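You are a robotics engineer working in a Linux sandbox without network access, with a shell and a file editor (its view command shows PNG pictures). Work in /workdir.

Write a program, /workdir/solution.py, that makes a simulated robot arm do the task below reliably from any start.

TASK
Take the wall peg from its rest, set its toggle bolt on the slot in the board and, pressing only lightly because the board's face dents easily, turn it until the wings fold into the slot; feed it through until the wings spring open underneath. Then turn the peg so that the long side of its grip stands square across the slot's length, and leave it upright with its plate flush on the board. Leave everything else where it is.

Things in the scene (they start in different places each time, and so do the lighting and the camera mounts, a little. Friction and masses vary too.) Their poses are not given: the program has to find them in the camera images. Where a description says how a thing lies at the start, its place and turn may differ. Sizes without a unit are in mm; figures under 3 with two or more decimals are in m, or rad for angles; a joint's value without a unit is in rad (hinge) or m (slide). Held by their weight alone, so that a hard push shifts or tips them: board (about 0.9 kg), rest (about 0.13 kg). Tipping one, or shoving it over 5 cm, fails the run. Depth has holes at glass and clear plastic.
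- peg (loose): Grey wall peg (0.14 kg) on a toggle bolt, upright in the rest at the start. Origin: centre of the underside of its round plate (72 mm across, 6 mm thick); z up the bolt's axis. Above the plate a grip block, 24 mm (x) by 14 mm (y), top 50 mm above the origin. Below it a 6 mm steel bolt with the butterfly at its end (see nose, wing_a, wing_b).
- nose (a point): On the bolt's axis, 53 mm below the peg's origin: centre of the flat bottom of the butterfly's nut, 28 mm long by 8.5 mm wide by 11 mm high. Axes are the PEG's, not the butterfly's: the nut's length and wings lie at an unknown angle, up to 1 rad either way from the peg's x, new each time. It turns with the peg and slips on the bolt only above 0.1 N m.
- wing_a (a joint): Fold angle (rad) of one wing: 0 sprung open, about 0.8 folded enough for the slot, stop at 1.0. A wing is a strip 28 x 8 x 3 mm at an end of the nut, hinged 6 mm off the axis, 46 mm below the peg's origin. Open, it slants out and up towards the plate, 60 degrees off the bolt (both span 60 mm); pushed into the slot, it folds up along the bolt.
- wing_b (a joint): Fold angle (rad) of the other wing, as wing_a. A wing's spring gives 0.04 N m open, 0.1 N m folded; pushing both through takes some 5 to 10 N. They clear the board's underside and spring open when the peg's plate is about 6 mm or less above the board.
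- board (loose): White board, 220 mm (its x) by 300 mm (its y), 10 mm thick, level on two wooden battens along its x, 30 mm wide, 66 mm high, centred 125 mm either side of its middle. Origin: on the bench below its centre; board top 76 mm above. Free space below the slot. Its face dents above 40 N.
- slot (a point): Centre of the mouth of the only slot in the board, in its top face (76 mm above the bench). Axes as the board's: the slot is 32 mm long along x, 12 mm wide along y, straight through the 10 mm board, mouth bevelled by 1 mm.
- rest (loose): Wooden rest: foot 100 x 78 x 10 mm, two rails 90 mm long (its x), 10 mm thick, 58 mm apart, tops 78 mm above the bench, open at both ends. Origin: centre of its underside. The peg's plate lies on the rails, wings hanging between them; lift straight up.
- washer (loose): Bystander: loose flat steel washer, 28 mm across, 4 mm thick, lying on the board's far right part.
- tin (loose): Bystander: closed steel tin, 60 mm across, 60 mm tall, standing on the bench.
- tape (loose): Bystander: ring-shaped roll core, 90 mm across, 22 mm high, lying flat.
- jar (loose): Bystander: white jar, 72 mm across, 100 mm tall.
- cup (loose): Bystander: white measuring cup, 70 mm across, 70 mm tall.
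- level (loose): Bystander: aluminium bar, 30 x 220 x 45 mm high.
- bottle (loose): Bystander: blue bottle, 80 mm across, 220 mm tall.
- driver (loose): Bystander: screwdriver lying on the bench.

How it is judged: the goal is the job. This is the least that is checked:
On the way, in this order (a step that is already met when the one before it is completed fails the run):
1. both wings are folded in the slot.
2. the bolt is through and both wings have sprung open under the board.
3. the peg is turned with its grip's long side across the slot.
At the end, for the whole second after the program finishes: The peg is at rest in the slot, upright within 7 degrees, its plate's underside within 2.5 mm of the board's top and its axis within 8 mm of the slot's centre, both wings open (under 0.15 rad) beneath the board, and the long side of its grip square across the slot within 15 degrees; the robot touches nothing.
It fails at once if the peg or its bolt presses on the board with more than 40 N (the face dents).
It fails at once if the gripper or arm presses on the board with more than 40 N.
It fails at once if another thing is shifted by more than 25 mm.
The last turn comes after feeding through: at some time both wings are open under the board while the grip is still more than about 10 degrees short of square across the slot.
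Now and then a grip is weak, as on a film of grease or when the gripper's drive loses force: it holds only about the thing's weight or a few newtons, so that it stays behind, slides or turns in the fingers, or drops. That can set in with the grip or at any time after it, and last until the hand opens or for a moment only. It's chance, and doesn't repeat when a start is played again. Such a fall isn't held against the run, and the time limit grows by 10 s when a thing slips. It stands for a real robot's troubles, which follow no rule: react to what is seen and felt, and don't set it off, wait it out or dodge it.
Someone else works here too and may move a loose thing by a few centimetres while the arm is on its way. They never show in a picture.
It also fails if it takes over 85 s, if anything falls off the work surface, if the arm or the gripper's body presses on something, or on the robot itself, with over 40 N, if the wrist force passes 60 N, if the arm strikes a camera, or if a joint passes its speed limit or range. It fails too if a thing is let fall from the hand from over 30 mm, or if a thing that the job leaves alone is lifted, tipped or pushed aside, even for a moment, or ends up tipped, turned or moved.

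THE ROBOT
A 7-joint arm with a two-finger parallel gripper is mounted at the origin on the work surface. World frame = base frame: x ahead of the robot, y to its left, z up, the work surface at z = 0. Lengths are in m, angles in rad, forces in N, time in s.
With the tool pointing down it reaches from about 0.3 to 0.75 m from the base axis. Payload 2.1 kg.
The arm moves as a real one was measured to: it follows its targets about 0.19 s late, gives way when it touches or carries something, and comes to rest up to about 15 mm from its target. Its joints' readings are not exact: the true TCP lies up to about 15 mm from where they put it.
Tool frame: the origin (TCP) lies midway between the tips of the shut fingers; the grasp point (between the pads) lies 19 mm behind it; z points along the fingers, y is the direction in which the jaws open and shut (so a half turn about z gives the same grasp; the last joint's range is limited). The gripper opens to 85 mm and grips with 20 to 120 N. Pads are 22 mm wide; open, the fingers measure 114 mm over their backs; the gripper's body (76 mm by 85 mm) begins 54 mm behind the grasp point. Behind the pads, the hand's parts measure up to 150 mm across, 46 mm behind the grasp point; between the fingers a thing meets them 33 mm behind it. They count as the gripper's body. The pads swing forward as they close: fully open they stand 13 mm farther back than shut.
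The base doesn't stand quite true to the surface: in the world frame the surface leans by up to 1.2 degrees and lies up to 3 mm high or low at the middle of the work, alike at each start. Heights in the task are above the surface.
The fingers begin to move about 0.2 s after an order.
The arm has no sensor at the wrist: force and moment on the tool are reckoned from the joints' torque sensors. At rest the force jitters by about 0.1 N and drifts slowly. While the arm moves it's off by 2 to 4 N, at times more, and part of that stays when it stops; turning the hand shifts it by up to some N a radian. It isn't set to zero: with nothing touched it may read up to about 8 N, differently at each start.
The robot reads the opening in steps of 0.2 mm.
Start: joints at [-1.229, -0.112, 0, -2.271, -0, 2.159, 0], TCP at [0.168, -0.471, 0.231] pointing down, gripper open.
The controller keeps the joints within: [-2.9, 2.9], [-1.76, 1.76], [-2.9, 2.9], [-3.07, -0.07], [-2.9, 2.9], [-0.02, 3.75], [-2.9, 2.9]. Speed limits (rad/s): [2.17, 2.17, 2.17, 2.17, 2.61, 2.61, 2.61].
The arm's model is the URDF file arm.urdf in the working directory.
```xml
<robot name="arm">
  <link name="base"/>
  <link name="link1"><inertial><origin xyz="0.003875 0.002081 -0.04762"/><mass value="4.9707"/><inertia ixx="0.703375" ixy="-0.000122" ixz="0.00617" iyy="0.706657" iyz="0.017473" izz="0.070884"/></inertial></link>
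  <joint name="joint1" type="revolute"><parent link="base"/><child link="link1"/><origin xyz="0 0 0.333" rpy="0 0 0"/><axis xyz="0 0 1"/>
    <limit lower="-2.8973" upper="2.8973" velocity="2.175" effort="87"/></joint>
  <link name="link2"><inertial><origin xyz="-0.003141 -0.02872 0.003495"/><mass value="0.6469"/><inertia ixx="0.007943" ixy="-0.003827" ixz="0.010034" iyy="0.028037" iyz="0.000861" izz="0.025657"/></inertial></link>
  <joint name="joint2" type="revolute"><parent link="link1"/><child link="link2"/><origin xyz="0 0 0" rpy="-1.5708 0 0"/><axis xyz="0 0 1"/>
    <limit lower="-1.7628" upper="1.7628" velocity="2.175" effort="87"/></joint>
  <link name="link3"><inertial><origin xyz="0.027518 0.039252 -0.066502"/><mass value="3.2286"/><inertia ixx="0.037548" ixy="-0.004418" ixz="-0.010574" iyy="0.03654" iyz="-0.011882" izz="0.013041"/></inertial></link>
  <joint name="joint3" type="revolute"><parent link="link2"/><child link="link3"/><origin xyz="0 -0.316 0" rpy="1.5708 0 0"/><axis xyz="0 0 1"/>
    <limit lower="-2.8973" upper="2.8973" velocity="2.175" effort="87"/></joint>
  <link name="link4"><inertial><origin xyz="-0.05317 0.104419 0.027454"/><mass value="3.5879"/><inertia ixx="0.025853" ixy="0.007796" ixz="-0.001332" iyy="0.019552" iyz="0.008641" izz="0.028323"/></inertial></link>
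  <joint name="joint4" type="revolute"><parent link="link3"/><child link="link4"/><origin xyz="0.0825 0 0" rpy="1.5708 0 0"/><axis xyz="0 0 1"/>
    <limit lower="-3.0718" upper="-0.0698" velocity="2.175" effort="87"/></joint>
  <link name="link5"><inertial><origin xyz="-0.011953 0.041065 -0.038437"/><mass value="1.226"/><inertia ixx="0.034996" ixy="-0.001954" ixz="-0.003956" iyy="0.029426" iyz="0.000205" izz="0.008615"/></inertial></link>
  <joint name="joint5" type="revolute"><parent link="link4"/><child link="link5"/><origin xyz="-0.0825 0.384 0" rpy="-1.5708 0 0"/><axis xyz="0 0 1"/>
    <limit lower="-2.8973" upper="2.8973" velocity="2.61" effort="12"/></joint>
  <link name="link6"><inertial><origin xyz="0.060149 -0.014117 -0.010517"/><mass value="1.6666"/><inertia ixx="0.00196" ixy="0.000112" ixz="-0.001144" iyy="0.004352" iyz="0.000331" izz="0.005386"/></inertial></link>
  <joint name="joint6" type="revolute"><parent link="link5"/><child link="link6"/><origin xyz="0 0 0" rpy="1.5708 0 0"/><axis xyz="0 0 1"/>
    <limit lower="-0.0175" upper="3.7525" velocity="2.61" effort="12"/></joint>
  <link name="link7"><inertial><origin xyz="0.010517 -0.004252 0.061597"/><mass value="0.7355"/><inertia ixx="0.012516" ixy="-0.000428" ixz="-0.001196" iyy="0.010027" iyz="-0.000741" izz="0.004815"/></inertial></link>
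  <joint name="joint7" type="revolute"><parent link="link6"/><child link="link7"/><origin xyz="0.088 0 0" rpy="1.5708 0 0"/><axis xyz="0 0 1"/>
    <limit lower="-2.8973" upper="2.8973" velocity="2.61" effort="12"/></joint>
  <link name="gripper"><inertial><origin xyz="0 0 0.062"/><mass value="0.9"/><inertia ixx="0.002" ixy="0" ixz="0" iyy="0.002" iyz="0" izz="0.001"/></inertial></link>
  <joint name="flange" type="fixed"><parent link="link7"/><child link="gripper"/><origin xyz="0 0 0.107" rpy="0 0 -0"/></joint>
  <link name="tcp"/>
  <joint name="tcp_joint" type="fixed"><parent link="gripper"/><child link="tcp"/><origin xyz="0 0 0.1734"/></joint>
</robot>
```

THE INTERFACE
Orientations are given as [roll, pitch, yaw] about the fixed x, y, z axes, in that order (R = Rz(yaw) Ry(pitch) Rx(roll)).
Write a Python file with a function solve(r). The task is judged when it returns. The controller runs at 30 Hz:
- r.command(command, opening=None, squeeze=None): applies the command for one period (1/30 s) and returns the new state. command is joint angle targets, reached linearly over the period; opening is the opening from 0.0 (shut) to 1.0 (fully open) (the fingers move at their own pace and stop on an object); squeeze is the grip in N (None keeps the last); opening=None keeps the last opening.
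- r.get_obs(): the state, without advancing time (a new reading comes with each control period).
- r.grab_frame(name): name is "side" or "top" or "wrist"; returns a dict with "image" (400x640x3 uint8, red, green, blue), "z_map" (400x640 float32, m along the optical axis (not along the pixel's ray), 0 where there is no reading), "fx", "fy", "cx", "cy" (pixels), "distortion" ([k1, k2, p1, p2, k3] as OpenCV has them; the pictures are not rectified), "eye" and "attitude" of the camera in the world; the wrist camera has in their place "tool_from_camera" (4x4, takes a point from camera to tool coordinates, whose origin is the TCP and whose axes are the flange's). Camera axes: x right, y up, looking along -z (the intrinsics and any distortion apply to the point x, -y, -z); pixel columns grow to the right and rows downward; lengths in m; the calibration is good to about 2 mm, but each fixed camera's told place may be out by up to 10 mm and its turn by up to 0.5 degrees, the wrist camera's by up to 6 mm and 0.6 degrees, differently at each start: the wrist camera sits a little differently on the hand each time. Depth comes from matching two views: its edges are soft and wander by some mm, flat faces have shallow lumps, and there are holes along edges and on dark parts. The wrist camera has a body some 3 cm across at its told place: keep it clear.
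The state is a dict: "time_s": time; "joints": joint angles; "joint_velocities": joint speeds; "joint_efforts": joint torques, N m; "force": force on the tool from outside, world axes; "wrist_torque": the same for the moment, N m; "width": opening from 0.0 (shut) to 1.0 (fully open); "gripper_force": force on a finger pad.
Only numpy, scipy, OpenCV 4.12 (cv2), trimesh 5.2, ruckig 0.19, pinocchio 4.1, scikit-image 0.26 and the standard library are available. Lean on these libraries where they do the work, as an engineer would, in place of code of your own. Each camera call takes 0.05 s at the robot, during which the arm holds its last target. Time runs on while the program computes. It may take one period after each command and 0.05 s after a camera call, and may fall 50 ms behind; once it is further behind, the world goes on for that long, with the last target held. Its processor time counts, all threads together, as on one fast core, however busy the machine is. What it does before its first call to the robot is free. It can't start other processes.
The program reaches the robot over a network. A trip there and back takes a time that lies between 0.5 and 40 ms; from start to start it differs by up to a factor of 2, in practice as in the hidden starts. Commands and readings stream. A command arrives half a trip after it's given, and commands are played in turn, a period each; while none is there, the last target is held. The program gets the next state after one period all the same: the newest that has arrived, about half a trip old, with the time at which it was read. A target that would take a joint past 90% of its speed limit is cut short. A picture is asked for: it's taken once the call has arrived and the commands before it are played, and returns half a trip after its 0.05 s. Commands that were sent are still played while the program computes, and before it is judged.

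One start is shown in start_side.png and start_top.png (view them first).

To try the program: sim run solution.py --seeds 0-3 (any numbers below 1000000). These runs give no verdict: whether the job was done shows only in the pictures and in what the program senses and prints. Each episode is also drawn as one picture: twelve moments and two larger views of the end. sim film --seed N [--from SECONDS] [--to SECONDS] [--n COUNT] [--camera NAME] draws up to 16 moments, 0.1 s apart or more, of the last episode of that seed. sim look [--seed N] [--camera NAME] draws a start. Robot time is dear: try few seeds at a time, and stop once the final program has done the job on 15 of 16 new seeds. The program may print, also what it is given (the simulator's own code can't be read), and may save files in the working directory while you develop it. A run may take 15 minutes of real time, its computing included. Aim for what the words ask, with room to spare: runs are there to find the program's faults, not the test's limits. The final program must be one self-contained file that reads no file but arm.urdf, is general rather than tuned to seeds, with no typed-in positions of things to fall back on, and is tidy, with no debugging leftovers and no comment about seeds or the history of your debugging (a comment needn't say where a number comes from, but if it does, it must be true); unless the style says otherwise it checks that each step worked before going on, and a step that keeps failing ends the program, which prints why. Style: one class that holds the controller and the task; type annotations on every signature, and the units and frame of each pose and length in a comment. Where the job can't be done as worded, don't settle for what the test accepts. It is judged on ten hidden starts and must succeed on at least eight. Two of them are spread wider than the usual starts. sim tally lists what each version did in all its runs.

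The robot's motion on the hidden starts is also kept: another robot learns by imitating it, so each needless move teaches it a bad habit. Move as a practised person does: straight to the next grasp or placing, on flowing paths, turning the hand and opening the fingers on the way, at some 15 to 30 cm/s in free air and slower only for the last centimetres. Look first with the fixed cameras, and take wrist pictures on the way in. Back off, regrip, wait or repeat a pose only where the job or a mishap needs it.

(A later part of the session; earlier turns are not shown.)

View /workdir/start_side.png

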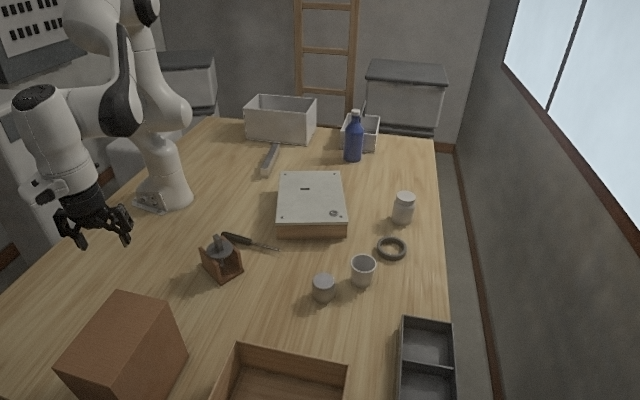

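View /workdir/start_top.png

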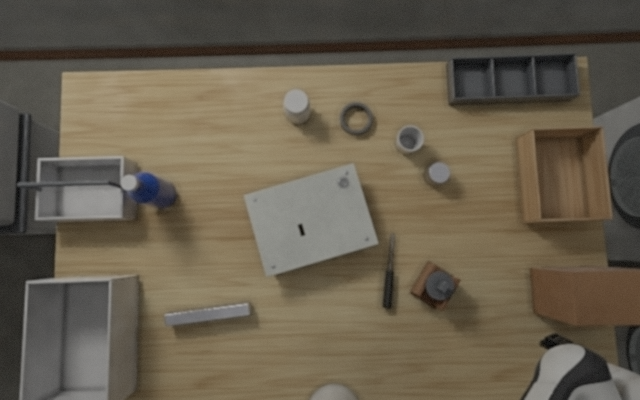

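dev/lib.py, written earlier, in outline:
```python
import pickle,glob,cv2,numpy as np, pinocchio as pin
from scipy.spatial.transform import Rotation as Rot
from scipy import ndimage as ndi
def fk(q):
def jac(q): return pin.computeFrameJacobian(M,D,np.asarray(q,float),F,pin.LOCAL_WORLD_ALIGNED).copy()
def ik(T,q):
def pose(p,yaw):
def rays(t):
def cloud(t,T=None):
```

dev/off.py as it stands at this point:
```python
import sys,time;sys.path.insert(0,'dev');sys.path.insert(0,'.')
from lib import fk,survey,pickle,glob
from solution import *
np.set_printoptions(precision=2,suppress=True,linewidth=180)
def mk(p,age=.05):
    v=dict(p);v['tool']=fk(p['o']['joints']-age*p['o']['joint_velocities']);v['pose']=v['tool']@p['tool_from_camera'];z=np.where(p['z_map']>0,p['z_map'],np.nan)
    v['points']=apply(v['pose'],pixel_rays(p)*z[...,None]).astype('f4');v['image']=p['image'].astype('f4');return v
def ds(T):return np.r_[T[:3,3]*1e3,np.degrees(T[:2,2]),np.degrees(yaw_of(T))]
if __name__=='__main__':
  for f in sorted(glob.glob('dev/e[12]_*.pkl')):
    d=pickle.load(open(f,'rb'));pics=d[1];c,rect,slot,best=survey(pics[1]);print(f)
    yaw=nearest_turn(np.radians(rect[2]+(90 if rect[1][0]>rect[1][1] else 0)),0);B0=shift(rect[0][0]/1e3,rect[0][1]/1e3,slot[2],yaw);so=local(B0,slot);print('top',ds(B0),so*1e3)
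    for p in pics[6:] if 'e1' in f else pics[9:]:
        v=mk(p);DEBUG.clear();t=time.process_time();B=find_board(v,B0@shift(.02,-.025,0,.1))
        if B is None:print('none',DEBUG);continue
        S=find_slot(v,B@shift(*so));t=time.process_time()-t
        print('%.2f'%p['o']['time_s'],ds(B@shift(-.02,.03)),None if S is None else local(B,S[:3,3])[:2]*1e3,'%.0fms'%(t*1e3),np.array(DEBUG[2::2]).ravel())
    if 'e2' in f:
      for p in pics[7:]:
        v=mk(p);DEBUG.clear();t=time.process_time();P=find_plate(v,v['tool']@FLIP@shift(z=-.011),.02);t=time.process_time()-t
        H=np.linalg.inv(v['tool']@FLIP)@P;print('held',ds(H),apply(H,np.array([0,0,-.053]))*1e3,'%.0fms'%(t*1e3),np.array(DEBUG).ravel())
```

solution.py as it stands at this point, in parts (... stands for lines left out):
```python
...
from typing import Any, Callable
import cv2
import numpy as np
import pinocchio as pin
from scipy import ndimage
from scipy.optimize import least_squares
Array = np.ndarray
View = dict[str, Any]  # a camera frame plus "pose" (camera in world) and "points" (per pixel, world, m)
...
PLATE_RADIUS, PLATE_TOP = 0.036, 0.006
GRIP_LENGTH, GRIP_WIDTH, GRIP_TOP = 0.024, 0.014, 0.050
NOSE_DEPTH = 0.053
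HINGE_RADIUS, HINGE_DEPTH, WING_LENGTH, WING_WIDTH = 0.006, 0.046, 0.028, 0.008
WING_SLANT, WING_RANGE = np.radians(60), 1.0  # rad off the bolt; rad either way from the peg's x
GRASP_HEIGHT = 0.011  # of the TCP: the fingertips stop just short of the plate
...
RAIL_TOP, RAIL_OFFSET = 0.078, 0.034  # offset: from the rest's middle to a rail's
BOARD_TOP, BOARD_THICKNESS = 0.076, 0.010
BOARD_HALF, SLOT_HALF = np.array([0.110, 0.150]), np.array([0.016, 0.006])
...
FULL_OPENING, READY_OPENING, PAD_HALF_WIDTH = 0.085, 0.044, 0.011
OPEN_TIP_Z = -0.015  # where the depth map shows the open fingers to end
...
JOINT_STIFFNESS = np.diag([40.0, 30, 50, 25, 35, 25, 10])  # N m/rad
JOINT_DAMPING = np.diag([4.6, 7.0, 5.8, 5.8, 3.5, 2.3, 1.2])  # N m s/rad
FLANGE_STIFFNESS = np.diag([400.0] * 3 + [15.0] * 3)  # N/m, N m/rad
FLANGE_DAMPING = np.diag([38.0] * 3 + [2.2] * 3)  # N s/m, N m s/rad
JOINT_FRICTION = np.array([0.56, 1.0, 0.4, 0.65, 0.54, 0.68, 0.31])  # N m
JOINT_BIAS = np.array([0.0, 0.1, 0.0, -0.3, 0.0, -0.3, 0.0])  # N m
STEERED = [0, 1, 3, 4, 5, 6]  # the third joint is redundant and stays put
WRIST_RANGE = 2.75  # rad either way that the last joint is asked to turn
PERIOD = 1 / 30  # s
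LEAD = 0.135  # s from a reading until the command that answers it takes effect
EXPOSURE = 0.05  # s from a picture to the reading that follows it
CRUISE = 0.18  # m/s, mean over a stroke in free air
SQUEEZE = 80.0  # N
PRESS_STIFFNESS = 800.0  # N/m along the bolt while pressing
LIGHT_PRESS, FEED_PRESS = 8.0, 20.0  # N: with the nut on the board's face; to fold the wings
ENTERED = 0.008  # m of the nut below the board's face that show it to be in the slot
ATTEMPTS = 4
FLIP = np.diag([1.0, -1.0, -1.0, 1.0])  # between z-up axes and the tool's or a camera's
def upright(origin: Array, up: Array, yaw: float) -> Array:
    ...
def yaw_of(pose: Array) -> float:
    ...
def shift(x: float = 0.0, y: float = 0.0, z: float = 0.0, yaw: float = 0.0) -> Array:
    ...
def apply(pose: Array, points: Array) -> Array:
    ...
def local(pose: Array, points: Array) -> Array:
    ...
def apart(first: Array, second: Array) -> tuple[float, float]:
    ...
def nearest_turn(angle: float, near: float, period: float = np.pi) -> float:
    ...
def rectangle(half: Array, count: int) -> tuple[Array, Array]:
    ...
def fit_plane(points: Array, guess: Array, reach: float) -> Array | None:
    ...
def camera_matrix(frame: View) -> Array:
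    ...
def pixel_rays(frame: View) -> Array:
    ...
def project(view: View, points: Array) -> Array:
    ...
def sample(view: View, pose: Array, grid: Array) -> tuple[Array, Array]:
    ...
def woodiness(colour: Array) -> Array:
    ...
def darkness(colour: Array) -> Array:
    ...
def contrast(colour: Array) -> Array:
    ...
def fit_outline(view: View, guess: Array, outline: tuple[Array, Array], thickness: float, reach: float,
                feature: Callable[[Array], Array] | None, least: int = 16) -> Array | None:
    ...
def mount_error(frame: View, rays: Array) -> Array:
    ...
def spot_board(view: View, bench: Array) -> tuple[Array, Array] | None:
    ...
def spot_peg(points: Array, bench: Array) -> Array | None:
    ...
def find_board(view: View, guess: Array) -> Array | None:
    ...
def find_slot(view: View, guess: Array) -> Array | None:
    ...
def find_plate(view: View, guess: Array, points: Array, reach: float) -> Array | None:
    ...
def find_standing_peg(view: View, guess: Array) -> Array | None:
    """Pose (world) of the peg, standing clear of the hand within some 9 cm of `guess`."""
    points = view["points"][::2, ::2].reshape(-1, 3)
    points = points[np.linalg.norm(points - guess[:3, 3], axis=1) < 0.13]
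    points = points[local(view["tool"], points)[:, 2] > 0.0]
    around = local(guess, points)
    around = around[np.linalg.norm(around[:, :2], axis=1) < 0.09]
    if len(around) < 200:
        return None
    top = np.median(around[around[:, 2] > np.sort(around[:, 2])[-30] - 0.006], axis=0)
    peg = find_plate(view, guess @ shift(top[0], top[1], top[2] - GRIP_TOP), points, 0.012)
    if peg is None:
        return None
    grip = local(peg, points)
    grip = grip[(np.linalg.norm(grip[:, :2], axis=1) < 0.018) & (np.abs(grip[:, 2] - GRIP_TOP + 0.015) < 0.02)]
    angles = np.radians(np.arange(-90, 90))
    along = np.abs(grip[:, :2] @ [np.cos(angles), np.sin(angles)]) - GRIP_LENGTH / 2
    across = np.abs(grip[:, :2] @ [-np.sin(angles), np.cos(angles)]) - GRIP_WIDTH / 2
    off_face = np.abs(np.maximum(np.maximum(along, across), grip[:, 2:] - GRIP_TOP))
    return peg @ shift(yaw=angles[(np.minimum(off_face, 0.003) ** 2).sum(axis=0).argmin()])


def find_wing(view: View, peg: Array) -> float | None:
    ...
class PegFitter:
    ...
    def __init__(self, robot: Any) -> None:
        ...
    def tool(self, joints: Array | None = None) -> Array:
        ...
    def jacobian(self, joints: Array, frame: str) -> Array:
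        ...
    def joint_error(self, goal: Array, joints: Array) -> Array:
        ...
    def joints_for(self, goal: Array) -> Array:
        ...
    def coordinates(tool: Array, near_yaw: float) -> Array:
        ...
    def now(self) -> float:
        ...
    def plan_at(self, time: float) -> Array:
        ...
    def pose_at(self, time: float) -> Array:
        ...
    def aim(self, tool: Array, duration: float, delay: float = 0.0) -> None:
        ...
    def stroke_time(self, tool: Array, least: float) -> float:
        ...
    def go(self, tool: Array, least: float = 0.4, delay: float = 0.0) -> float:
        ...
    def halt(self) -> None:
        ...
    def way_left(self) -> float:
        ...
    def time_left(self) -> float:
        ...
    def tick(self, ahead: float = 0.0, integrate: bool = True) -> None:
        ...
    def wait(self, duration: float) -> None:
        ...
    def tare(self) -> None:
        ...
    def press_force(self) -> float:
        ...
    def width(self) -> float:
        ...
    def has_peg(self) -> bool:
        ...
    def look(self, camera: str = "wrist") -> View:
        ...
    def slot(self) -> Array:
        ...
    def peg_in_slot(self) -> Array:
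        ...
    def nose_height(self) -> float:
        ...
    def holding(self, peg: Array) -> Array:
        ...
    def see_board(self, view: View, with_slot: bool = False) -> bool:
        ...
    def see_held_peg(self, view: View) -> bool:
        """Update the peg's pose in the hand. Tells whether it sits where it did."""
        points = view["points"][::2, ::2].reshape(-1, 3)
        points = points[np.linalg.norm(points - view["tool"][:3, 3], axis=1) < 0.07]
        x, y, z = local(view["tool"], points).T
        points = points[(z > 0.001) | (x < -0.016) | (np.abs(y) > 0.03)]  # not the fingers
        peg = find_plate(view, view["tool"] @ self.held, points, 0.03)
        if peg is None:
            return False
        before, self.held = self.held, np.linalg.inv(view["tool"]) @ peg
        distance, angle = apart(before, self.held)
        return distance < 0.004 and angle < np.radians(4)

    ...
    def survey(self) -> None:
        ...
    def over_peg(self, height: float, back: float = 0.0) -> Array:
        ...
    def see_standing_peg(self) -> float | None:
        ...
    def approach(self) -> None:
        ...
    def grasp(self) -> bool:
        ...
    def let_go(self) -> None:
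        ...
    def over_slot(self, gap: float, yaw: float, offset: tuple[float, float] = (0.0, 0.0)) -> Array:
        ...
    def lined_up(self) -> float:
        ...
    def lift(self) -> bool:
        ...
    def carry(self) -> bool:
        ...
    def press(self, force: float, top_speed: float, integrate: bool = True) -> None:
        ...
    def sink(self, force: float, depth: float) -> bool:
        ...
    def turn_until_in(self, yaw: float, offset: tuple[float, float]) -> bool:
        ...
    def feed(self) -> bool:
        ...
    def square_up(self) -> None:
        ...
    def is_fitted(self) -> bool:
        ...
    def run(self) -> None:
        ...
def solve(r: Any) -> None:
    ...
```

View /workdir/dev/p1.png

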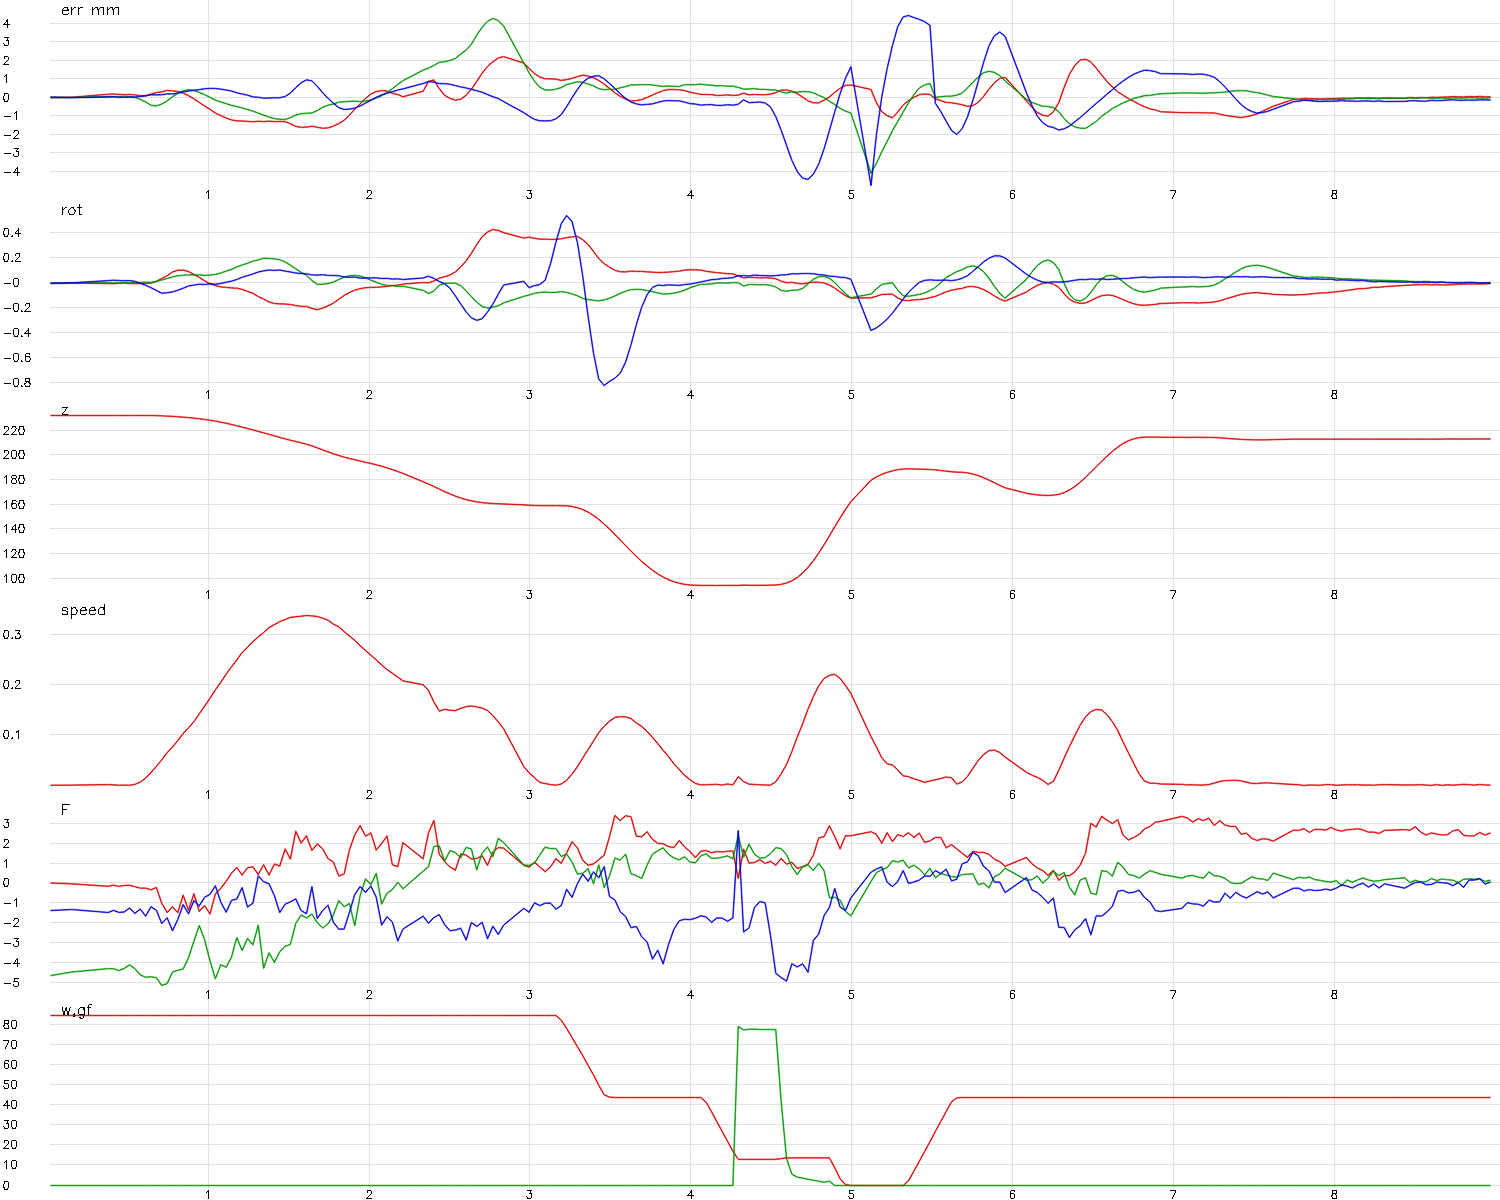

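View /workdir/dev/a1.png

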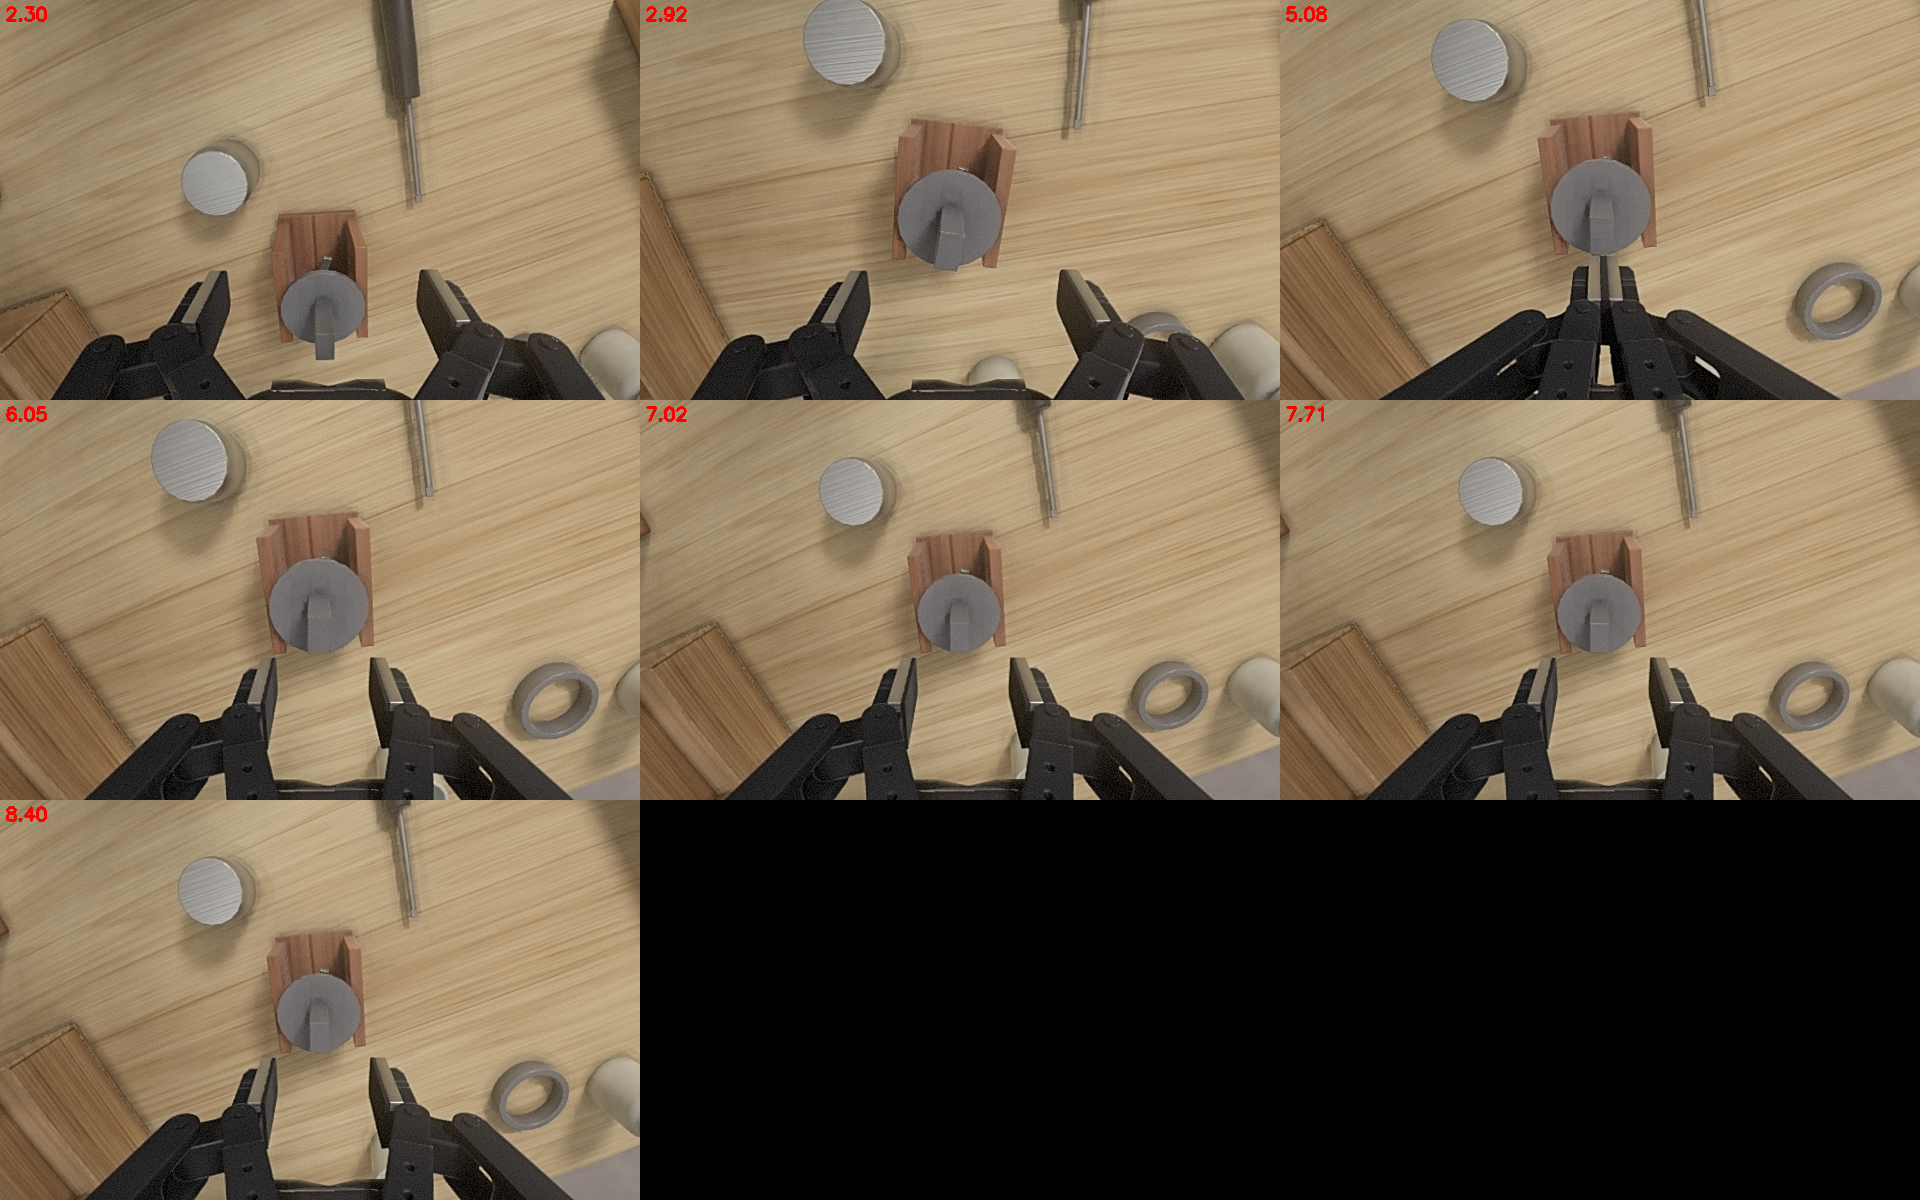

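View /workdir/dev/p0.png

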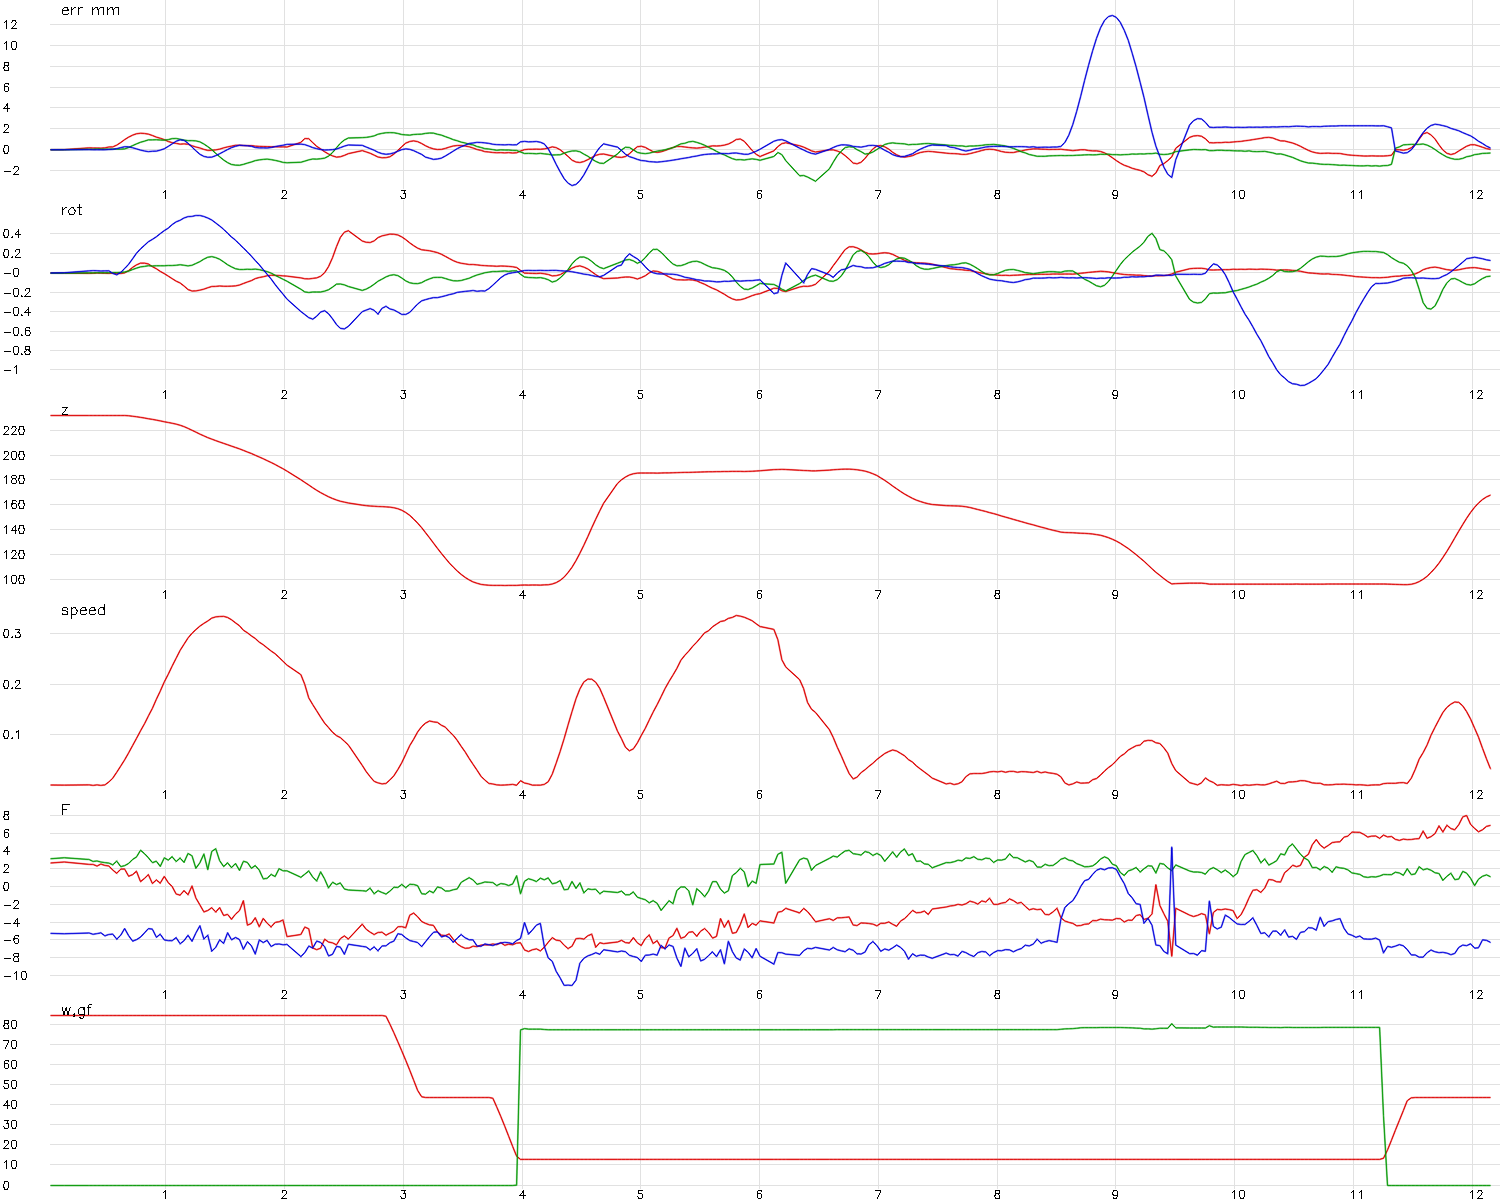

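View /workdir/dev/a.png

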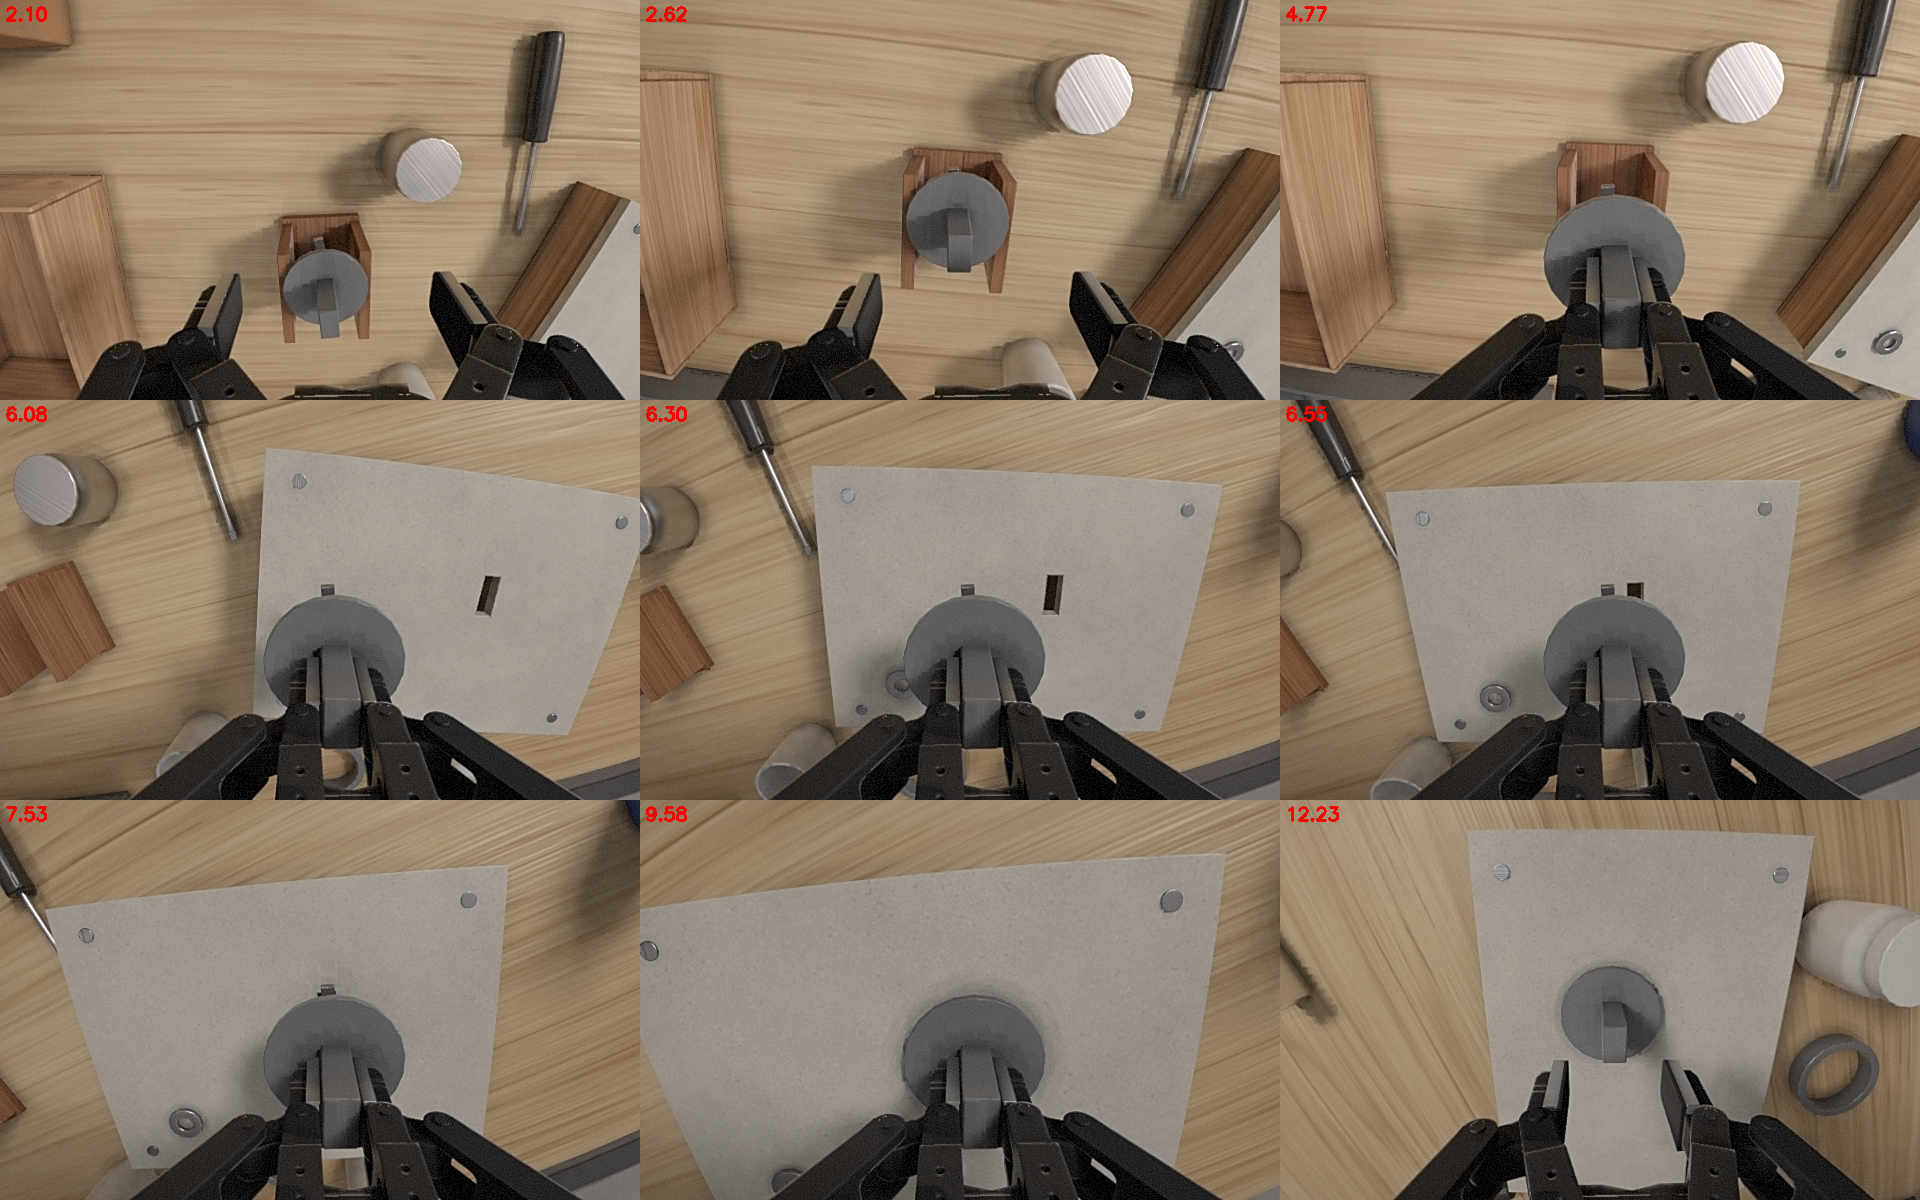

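```bash
cd /workdir; python - <<'E'
s=open('solution.py').read()
s=s.replace('''    points = view["points"][::2, ::2].reshape(-1, 3)
    points = points[np.linalg.norm(points - guess[:3, 3], axis=1) < 0.13]
    points = points[local(view["tool"], points)[:, 2] > 0.0]
''','''    points = view["points"][::2, ::2]
    hand = ndimage.binary_dilation(local(view["tool"], points)[..., 2] < 0.002, iterations=4)
    points = points[~hand & (np.linalg.norm(points - guess[:3, 3], axis=-1) < 0.13)]
''')
open('solution.py','w').write(s)
E
cat > dev/off3.py <<'E'
from off import *
import solution
def edge_yaw(v,peg):
    g=cv2.GaussianBlur(v['image'],(0,0),.7)
    v=dict(v,image=g)
    rim,n=rectangle(np.array([.012,.007]),7)
    A=np.radians(np.arange(-14,14.1,1));out=[]
    st=np.arange(-6,7)*.0003
    for a in A:
        P=peg@shift(z=GRIP_TOP,yaw=a)
        c,_=sample(v,P,np.dstack([rim[:,None]+st[:,None]*n[:,None],np.zeros((28,13))]))
        c=c.reshape(4,7,13,3).mean(1);d=np.linalg.norm(c[:,3:]-c[:,:-3],axis=-1)  # 4x10
        out.append((d[0]+d[2,::-1]).max()*.6+(d[1]+d[3,::-1]).max())
    return np.degrees(A[np.argmax(ndimage.gaussian_filter1d(out,1.5))])
for f in sorted(glob.glob('dev/e[12]_*.pkl'))+['dev/r_11368.pkl','dev/r_97485.pkl']:
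    d=pickle.load(open(f,'rb'));pics=d[1];print(f)
    from lib import cloud
    P=cloud(pics[1])[pics[1]['z_map']>0];P=P[(P[:,0]>.2)&(np.linalg.norm(P[:,:2],axis=1)<.85)];B=fit_plane(P[::10],np.eye(4),.04);pg=spot_peg(P,B)
    for p in pics[2:]:
        v=mk(p)
        if p['o']['width']<.3:
            q=find_plate(v,v['tool']@FLIP@shift(z=-.011),v['points'][local(v['tool'],v['points'])[...,2]>.001],.004)
            if q is not None:w=find_wing(v,q);print('  held wing',w and round(np.degrees(w),1))
            continue
        q=find_standing_peg(v,pg)
        if q is None:continue
        w=find_wing(v,q);e=edge_yaw(v,q);y=np.degrees(yaw_of(q));print(' %.2f depth yaw %.1f edge yaw %.1f'%(p['o']['time_s'],y,y+e),'wing world',w and round(y+np.degrees(w),1))
pics=pickle.load(open('dev/r_11368.pkl','rb'))[1]
for p in pics[5:7]:
    v=mk(p);B=find_board(v,shift(.645,.056,.085,-.34));S=B@shift(-.02,.03);rim,n=rectangle(SLOT_HALF,8)
    for reach in(.007,.003):
        st=np.linspace(-reach,reach,41);c,h=sample(v,S,np.dstack([rim[:,None]-st[:,None]*n[:,None],np.zeros((32,41))]));print(np.nanmax(h,1)*1e3)
        print([fit_outline(v,S,(rim,-n),.01,reach,darkness,l) is None for l in(16,24,31)])
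    print(c.mean(-1)[[4,12,20,28]].astype(int))
E
python dev/off3.py
```

```text
dev/e1_0.398.pkl
 4.27 depth yaw -17.0 edge yaw -19.0 wing world -30.0
 5.56 depth yaw -21.0 edge yaw -22.0 wing world -31.6
 6.86 depth yaw -19.0 edge yaw -21.0 wing world -30.5
dev/e1_0.420.pkl
 3.12 depth yaw -0.0 edge yaw 7.0 wing world 8.6
 4.41 depth yaw 5.0 edge yaw 7.0 wing world 9.7
 5.69 depth yaw 8.0 edge yaw 7.0 wing world 10.7
 6.97 depth yaw 7.0 edge yaw 7.0 wing world None
dev/e2_61093.pkl
 2.52 depth yaw -17.0 edge yaw -18.0 wing world 4.2
 2.99 depth yaw -21.0 edge yaw -21.0 wing world 2.4
 3.60 depth yaw -20.0 edge yaw -20.0 wing world None
  held wing 19.6
  held wing 20.5
  held wing 19.7
  held wing 19.9
  held wing 20.4
  held wing 20.8
  held wing 20.3
  held wing 20.8
dev/e2_70181.pkl
 2.52 depth yaw -26.0 edge yaw -25.0 wing world -8.1
 3.01 depth yaw -27.0 edge yaw -26.0 wing world -9.0
 3.62 depth yaw -26.0 edge yaw -26.0 wing world None
  held wing 16.8
  held wing 16.0
  held wing 15.5
  held wing 16.7
  held wing 16.0
  held wing 15.7
  held wing 15.8
  held wing 16.8
dev/r_11368.pkl
 2.10 depth yaw 9.0 edge yaw 7.0 wing world 11.2
 2.62 depth yaw 7.0 edge yaw 8.0 wing world None
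  held wing 4.9
  held wing 3.5
  held wing 3.4
  held wing 3.4
  held wing 3.2
  held wing None
dev/r_97485.pkl
 2.30 depth yaw -9.0 edge yaw -20.0 wing world -31.4
 2.92 depth yaw -22.0 edge yaw -20.0 wing world None
 6.05 depth yaw -22.0 edge yaw -23.0 wing world None
 7.02 depth yaw -17.0 edge yaw -22.0 wing world -32.8
 7.71 depth yaw -24.0 edge yaw -22.0 wing world -32.8
 8.40 depth yaw -20.0 edge yaw -22.0 wing world None
[0.68 0.73 0.4  0.27 1.11 1.4  1.05 0.19 1.33 0.65 1.44 0.49 1.62 0.8  1.07 1.32 1.05 0.53 1.43 0.76 0.97 1.06 0.48 0.83 1.23 0.96 1.33 1.02 1.65 0.39 0.27 0.02]
[False, False, True]
[ 0.25  0.73  0.36  0.27  1.11  0.53  0.57  0.06  0.9   0.2  -0.33  0.21  0.79  0.3   1.07  1.32  0.41 -0.15 -0.53 -0.71 -1.6   0.18  0.35  0.83  0.02 -0.   -0.82  1.02 -1.15
  0.39 -0.39 -0.19]
[False, False, True]
[[150 151 151 152 153 154 155 157 158 159 161 162 163 165 165 162 159 155 152 148 145 142 139 136 133 130 129 128 127 126 125 125 123 121 119 117 114 111 101  93  83]
 [157 158 159 160 162 163 164 165 162 157 152 147 142 135 125 112 102  89  77  70  68  65  64  62  60  60  61  61  62  62  63  64  65  66  67  68  68  68  68  68  68]
 [156 157 158 159 161 162 164 164 162 160 157 154 152 139 124 109  93  77  63  52  41  31  21  13  14  15  16  17  18  19  21  23  25  27  27  26  26  26  25  26  26]
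 [159 160 161 161 162 163 165 167 169 172 174 174 170 166 162 157 151 134 117  96  77  57  43  40  38  35  33  30  29  28  27  27  26  26  28  30  32  34  35  36  35]]
[ 1.08  0.54  0.71  0.62  0.89  0.99  1.14  0.75  0.68  1.13  0.2   0.73  1.13  0.88  1.03  0.81  0.58  0.1   0.36  0.84  1.34  1.19  1.44  0.87  0.07  0.36  0.78 -0.15  0.16
  0.49  0.62  1.2 ]
[False, False, False]
[ 0.85  0.54  0.47  0.62  0.42  0.99  0.51 -0.26  0.68 -0.15  0.2   0.73  1.13 -0.18  0.15  0.13  0.02 -0.68 -1.58 -9.49 -8.26 -0.24 -0.21 -0.54 -0.54  0.05 -0.02 -0.46 -0.04
  0.15  0.38 -1.62]
[False, False, True]
[[148 147 147 147 147 147 148 149 151 152 154 155 157 157 159 160 161 162 156 151 145 140 133 129 129 129 129 128 128 128 128 129 129 129 129 130 131 132 132 133 130]
 [151 152 154 155 156 158 158 154 151 147 143 139 127 114 100  87  73  64  59  54  49  44  40  43  46  49  52  54  56  57  58  60  61  62  62  62  62  62  61  58  56]
 [156 155 153 153 155 156 157 159 159 155 150 145 140 136 124 111  99  87  75  64  54  44  32  22  17  17  16  16  15  15  17  19  21  24  26  25  24  23  21  20  21]
 [151 151 152 152 153 154 155 156 157 158 159 159 159 158 158 157 155 145 135 126 116 105  90  74  57  41  24  16  17  18  18  19  20  20  20  20  20  21  22  23  24]]
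```

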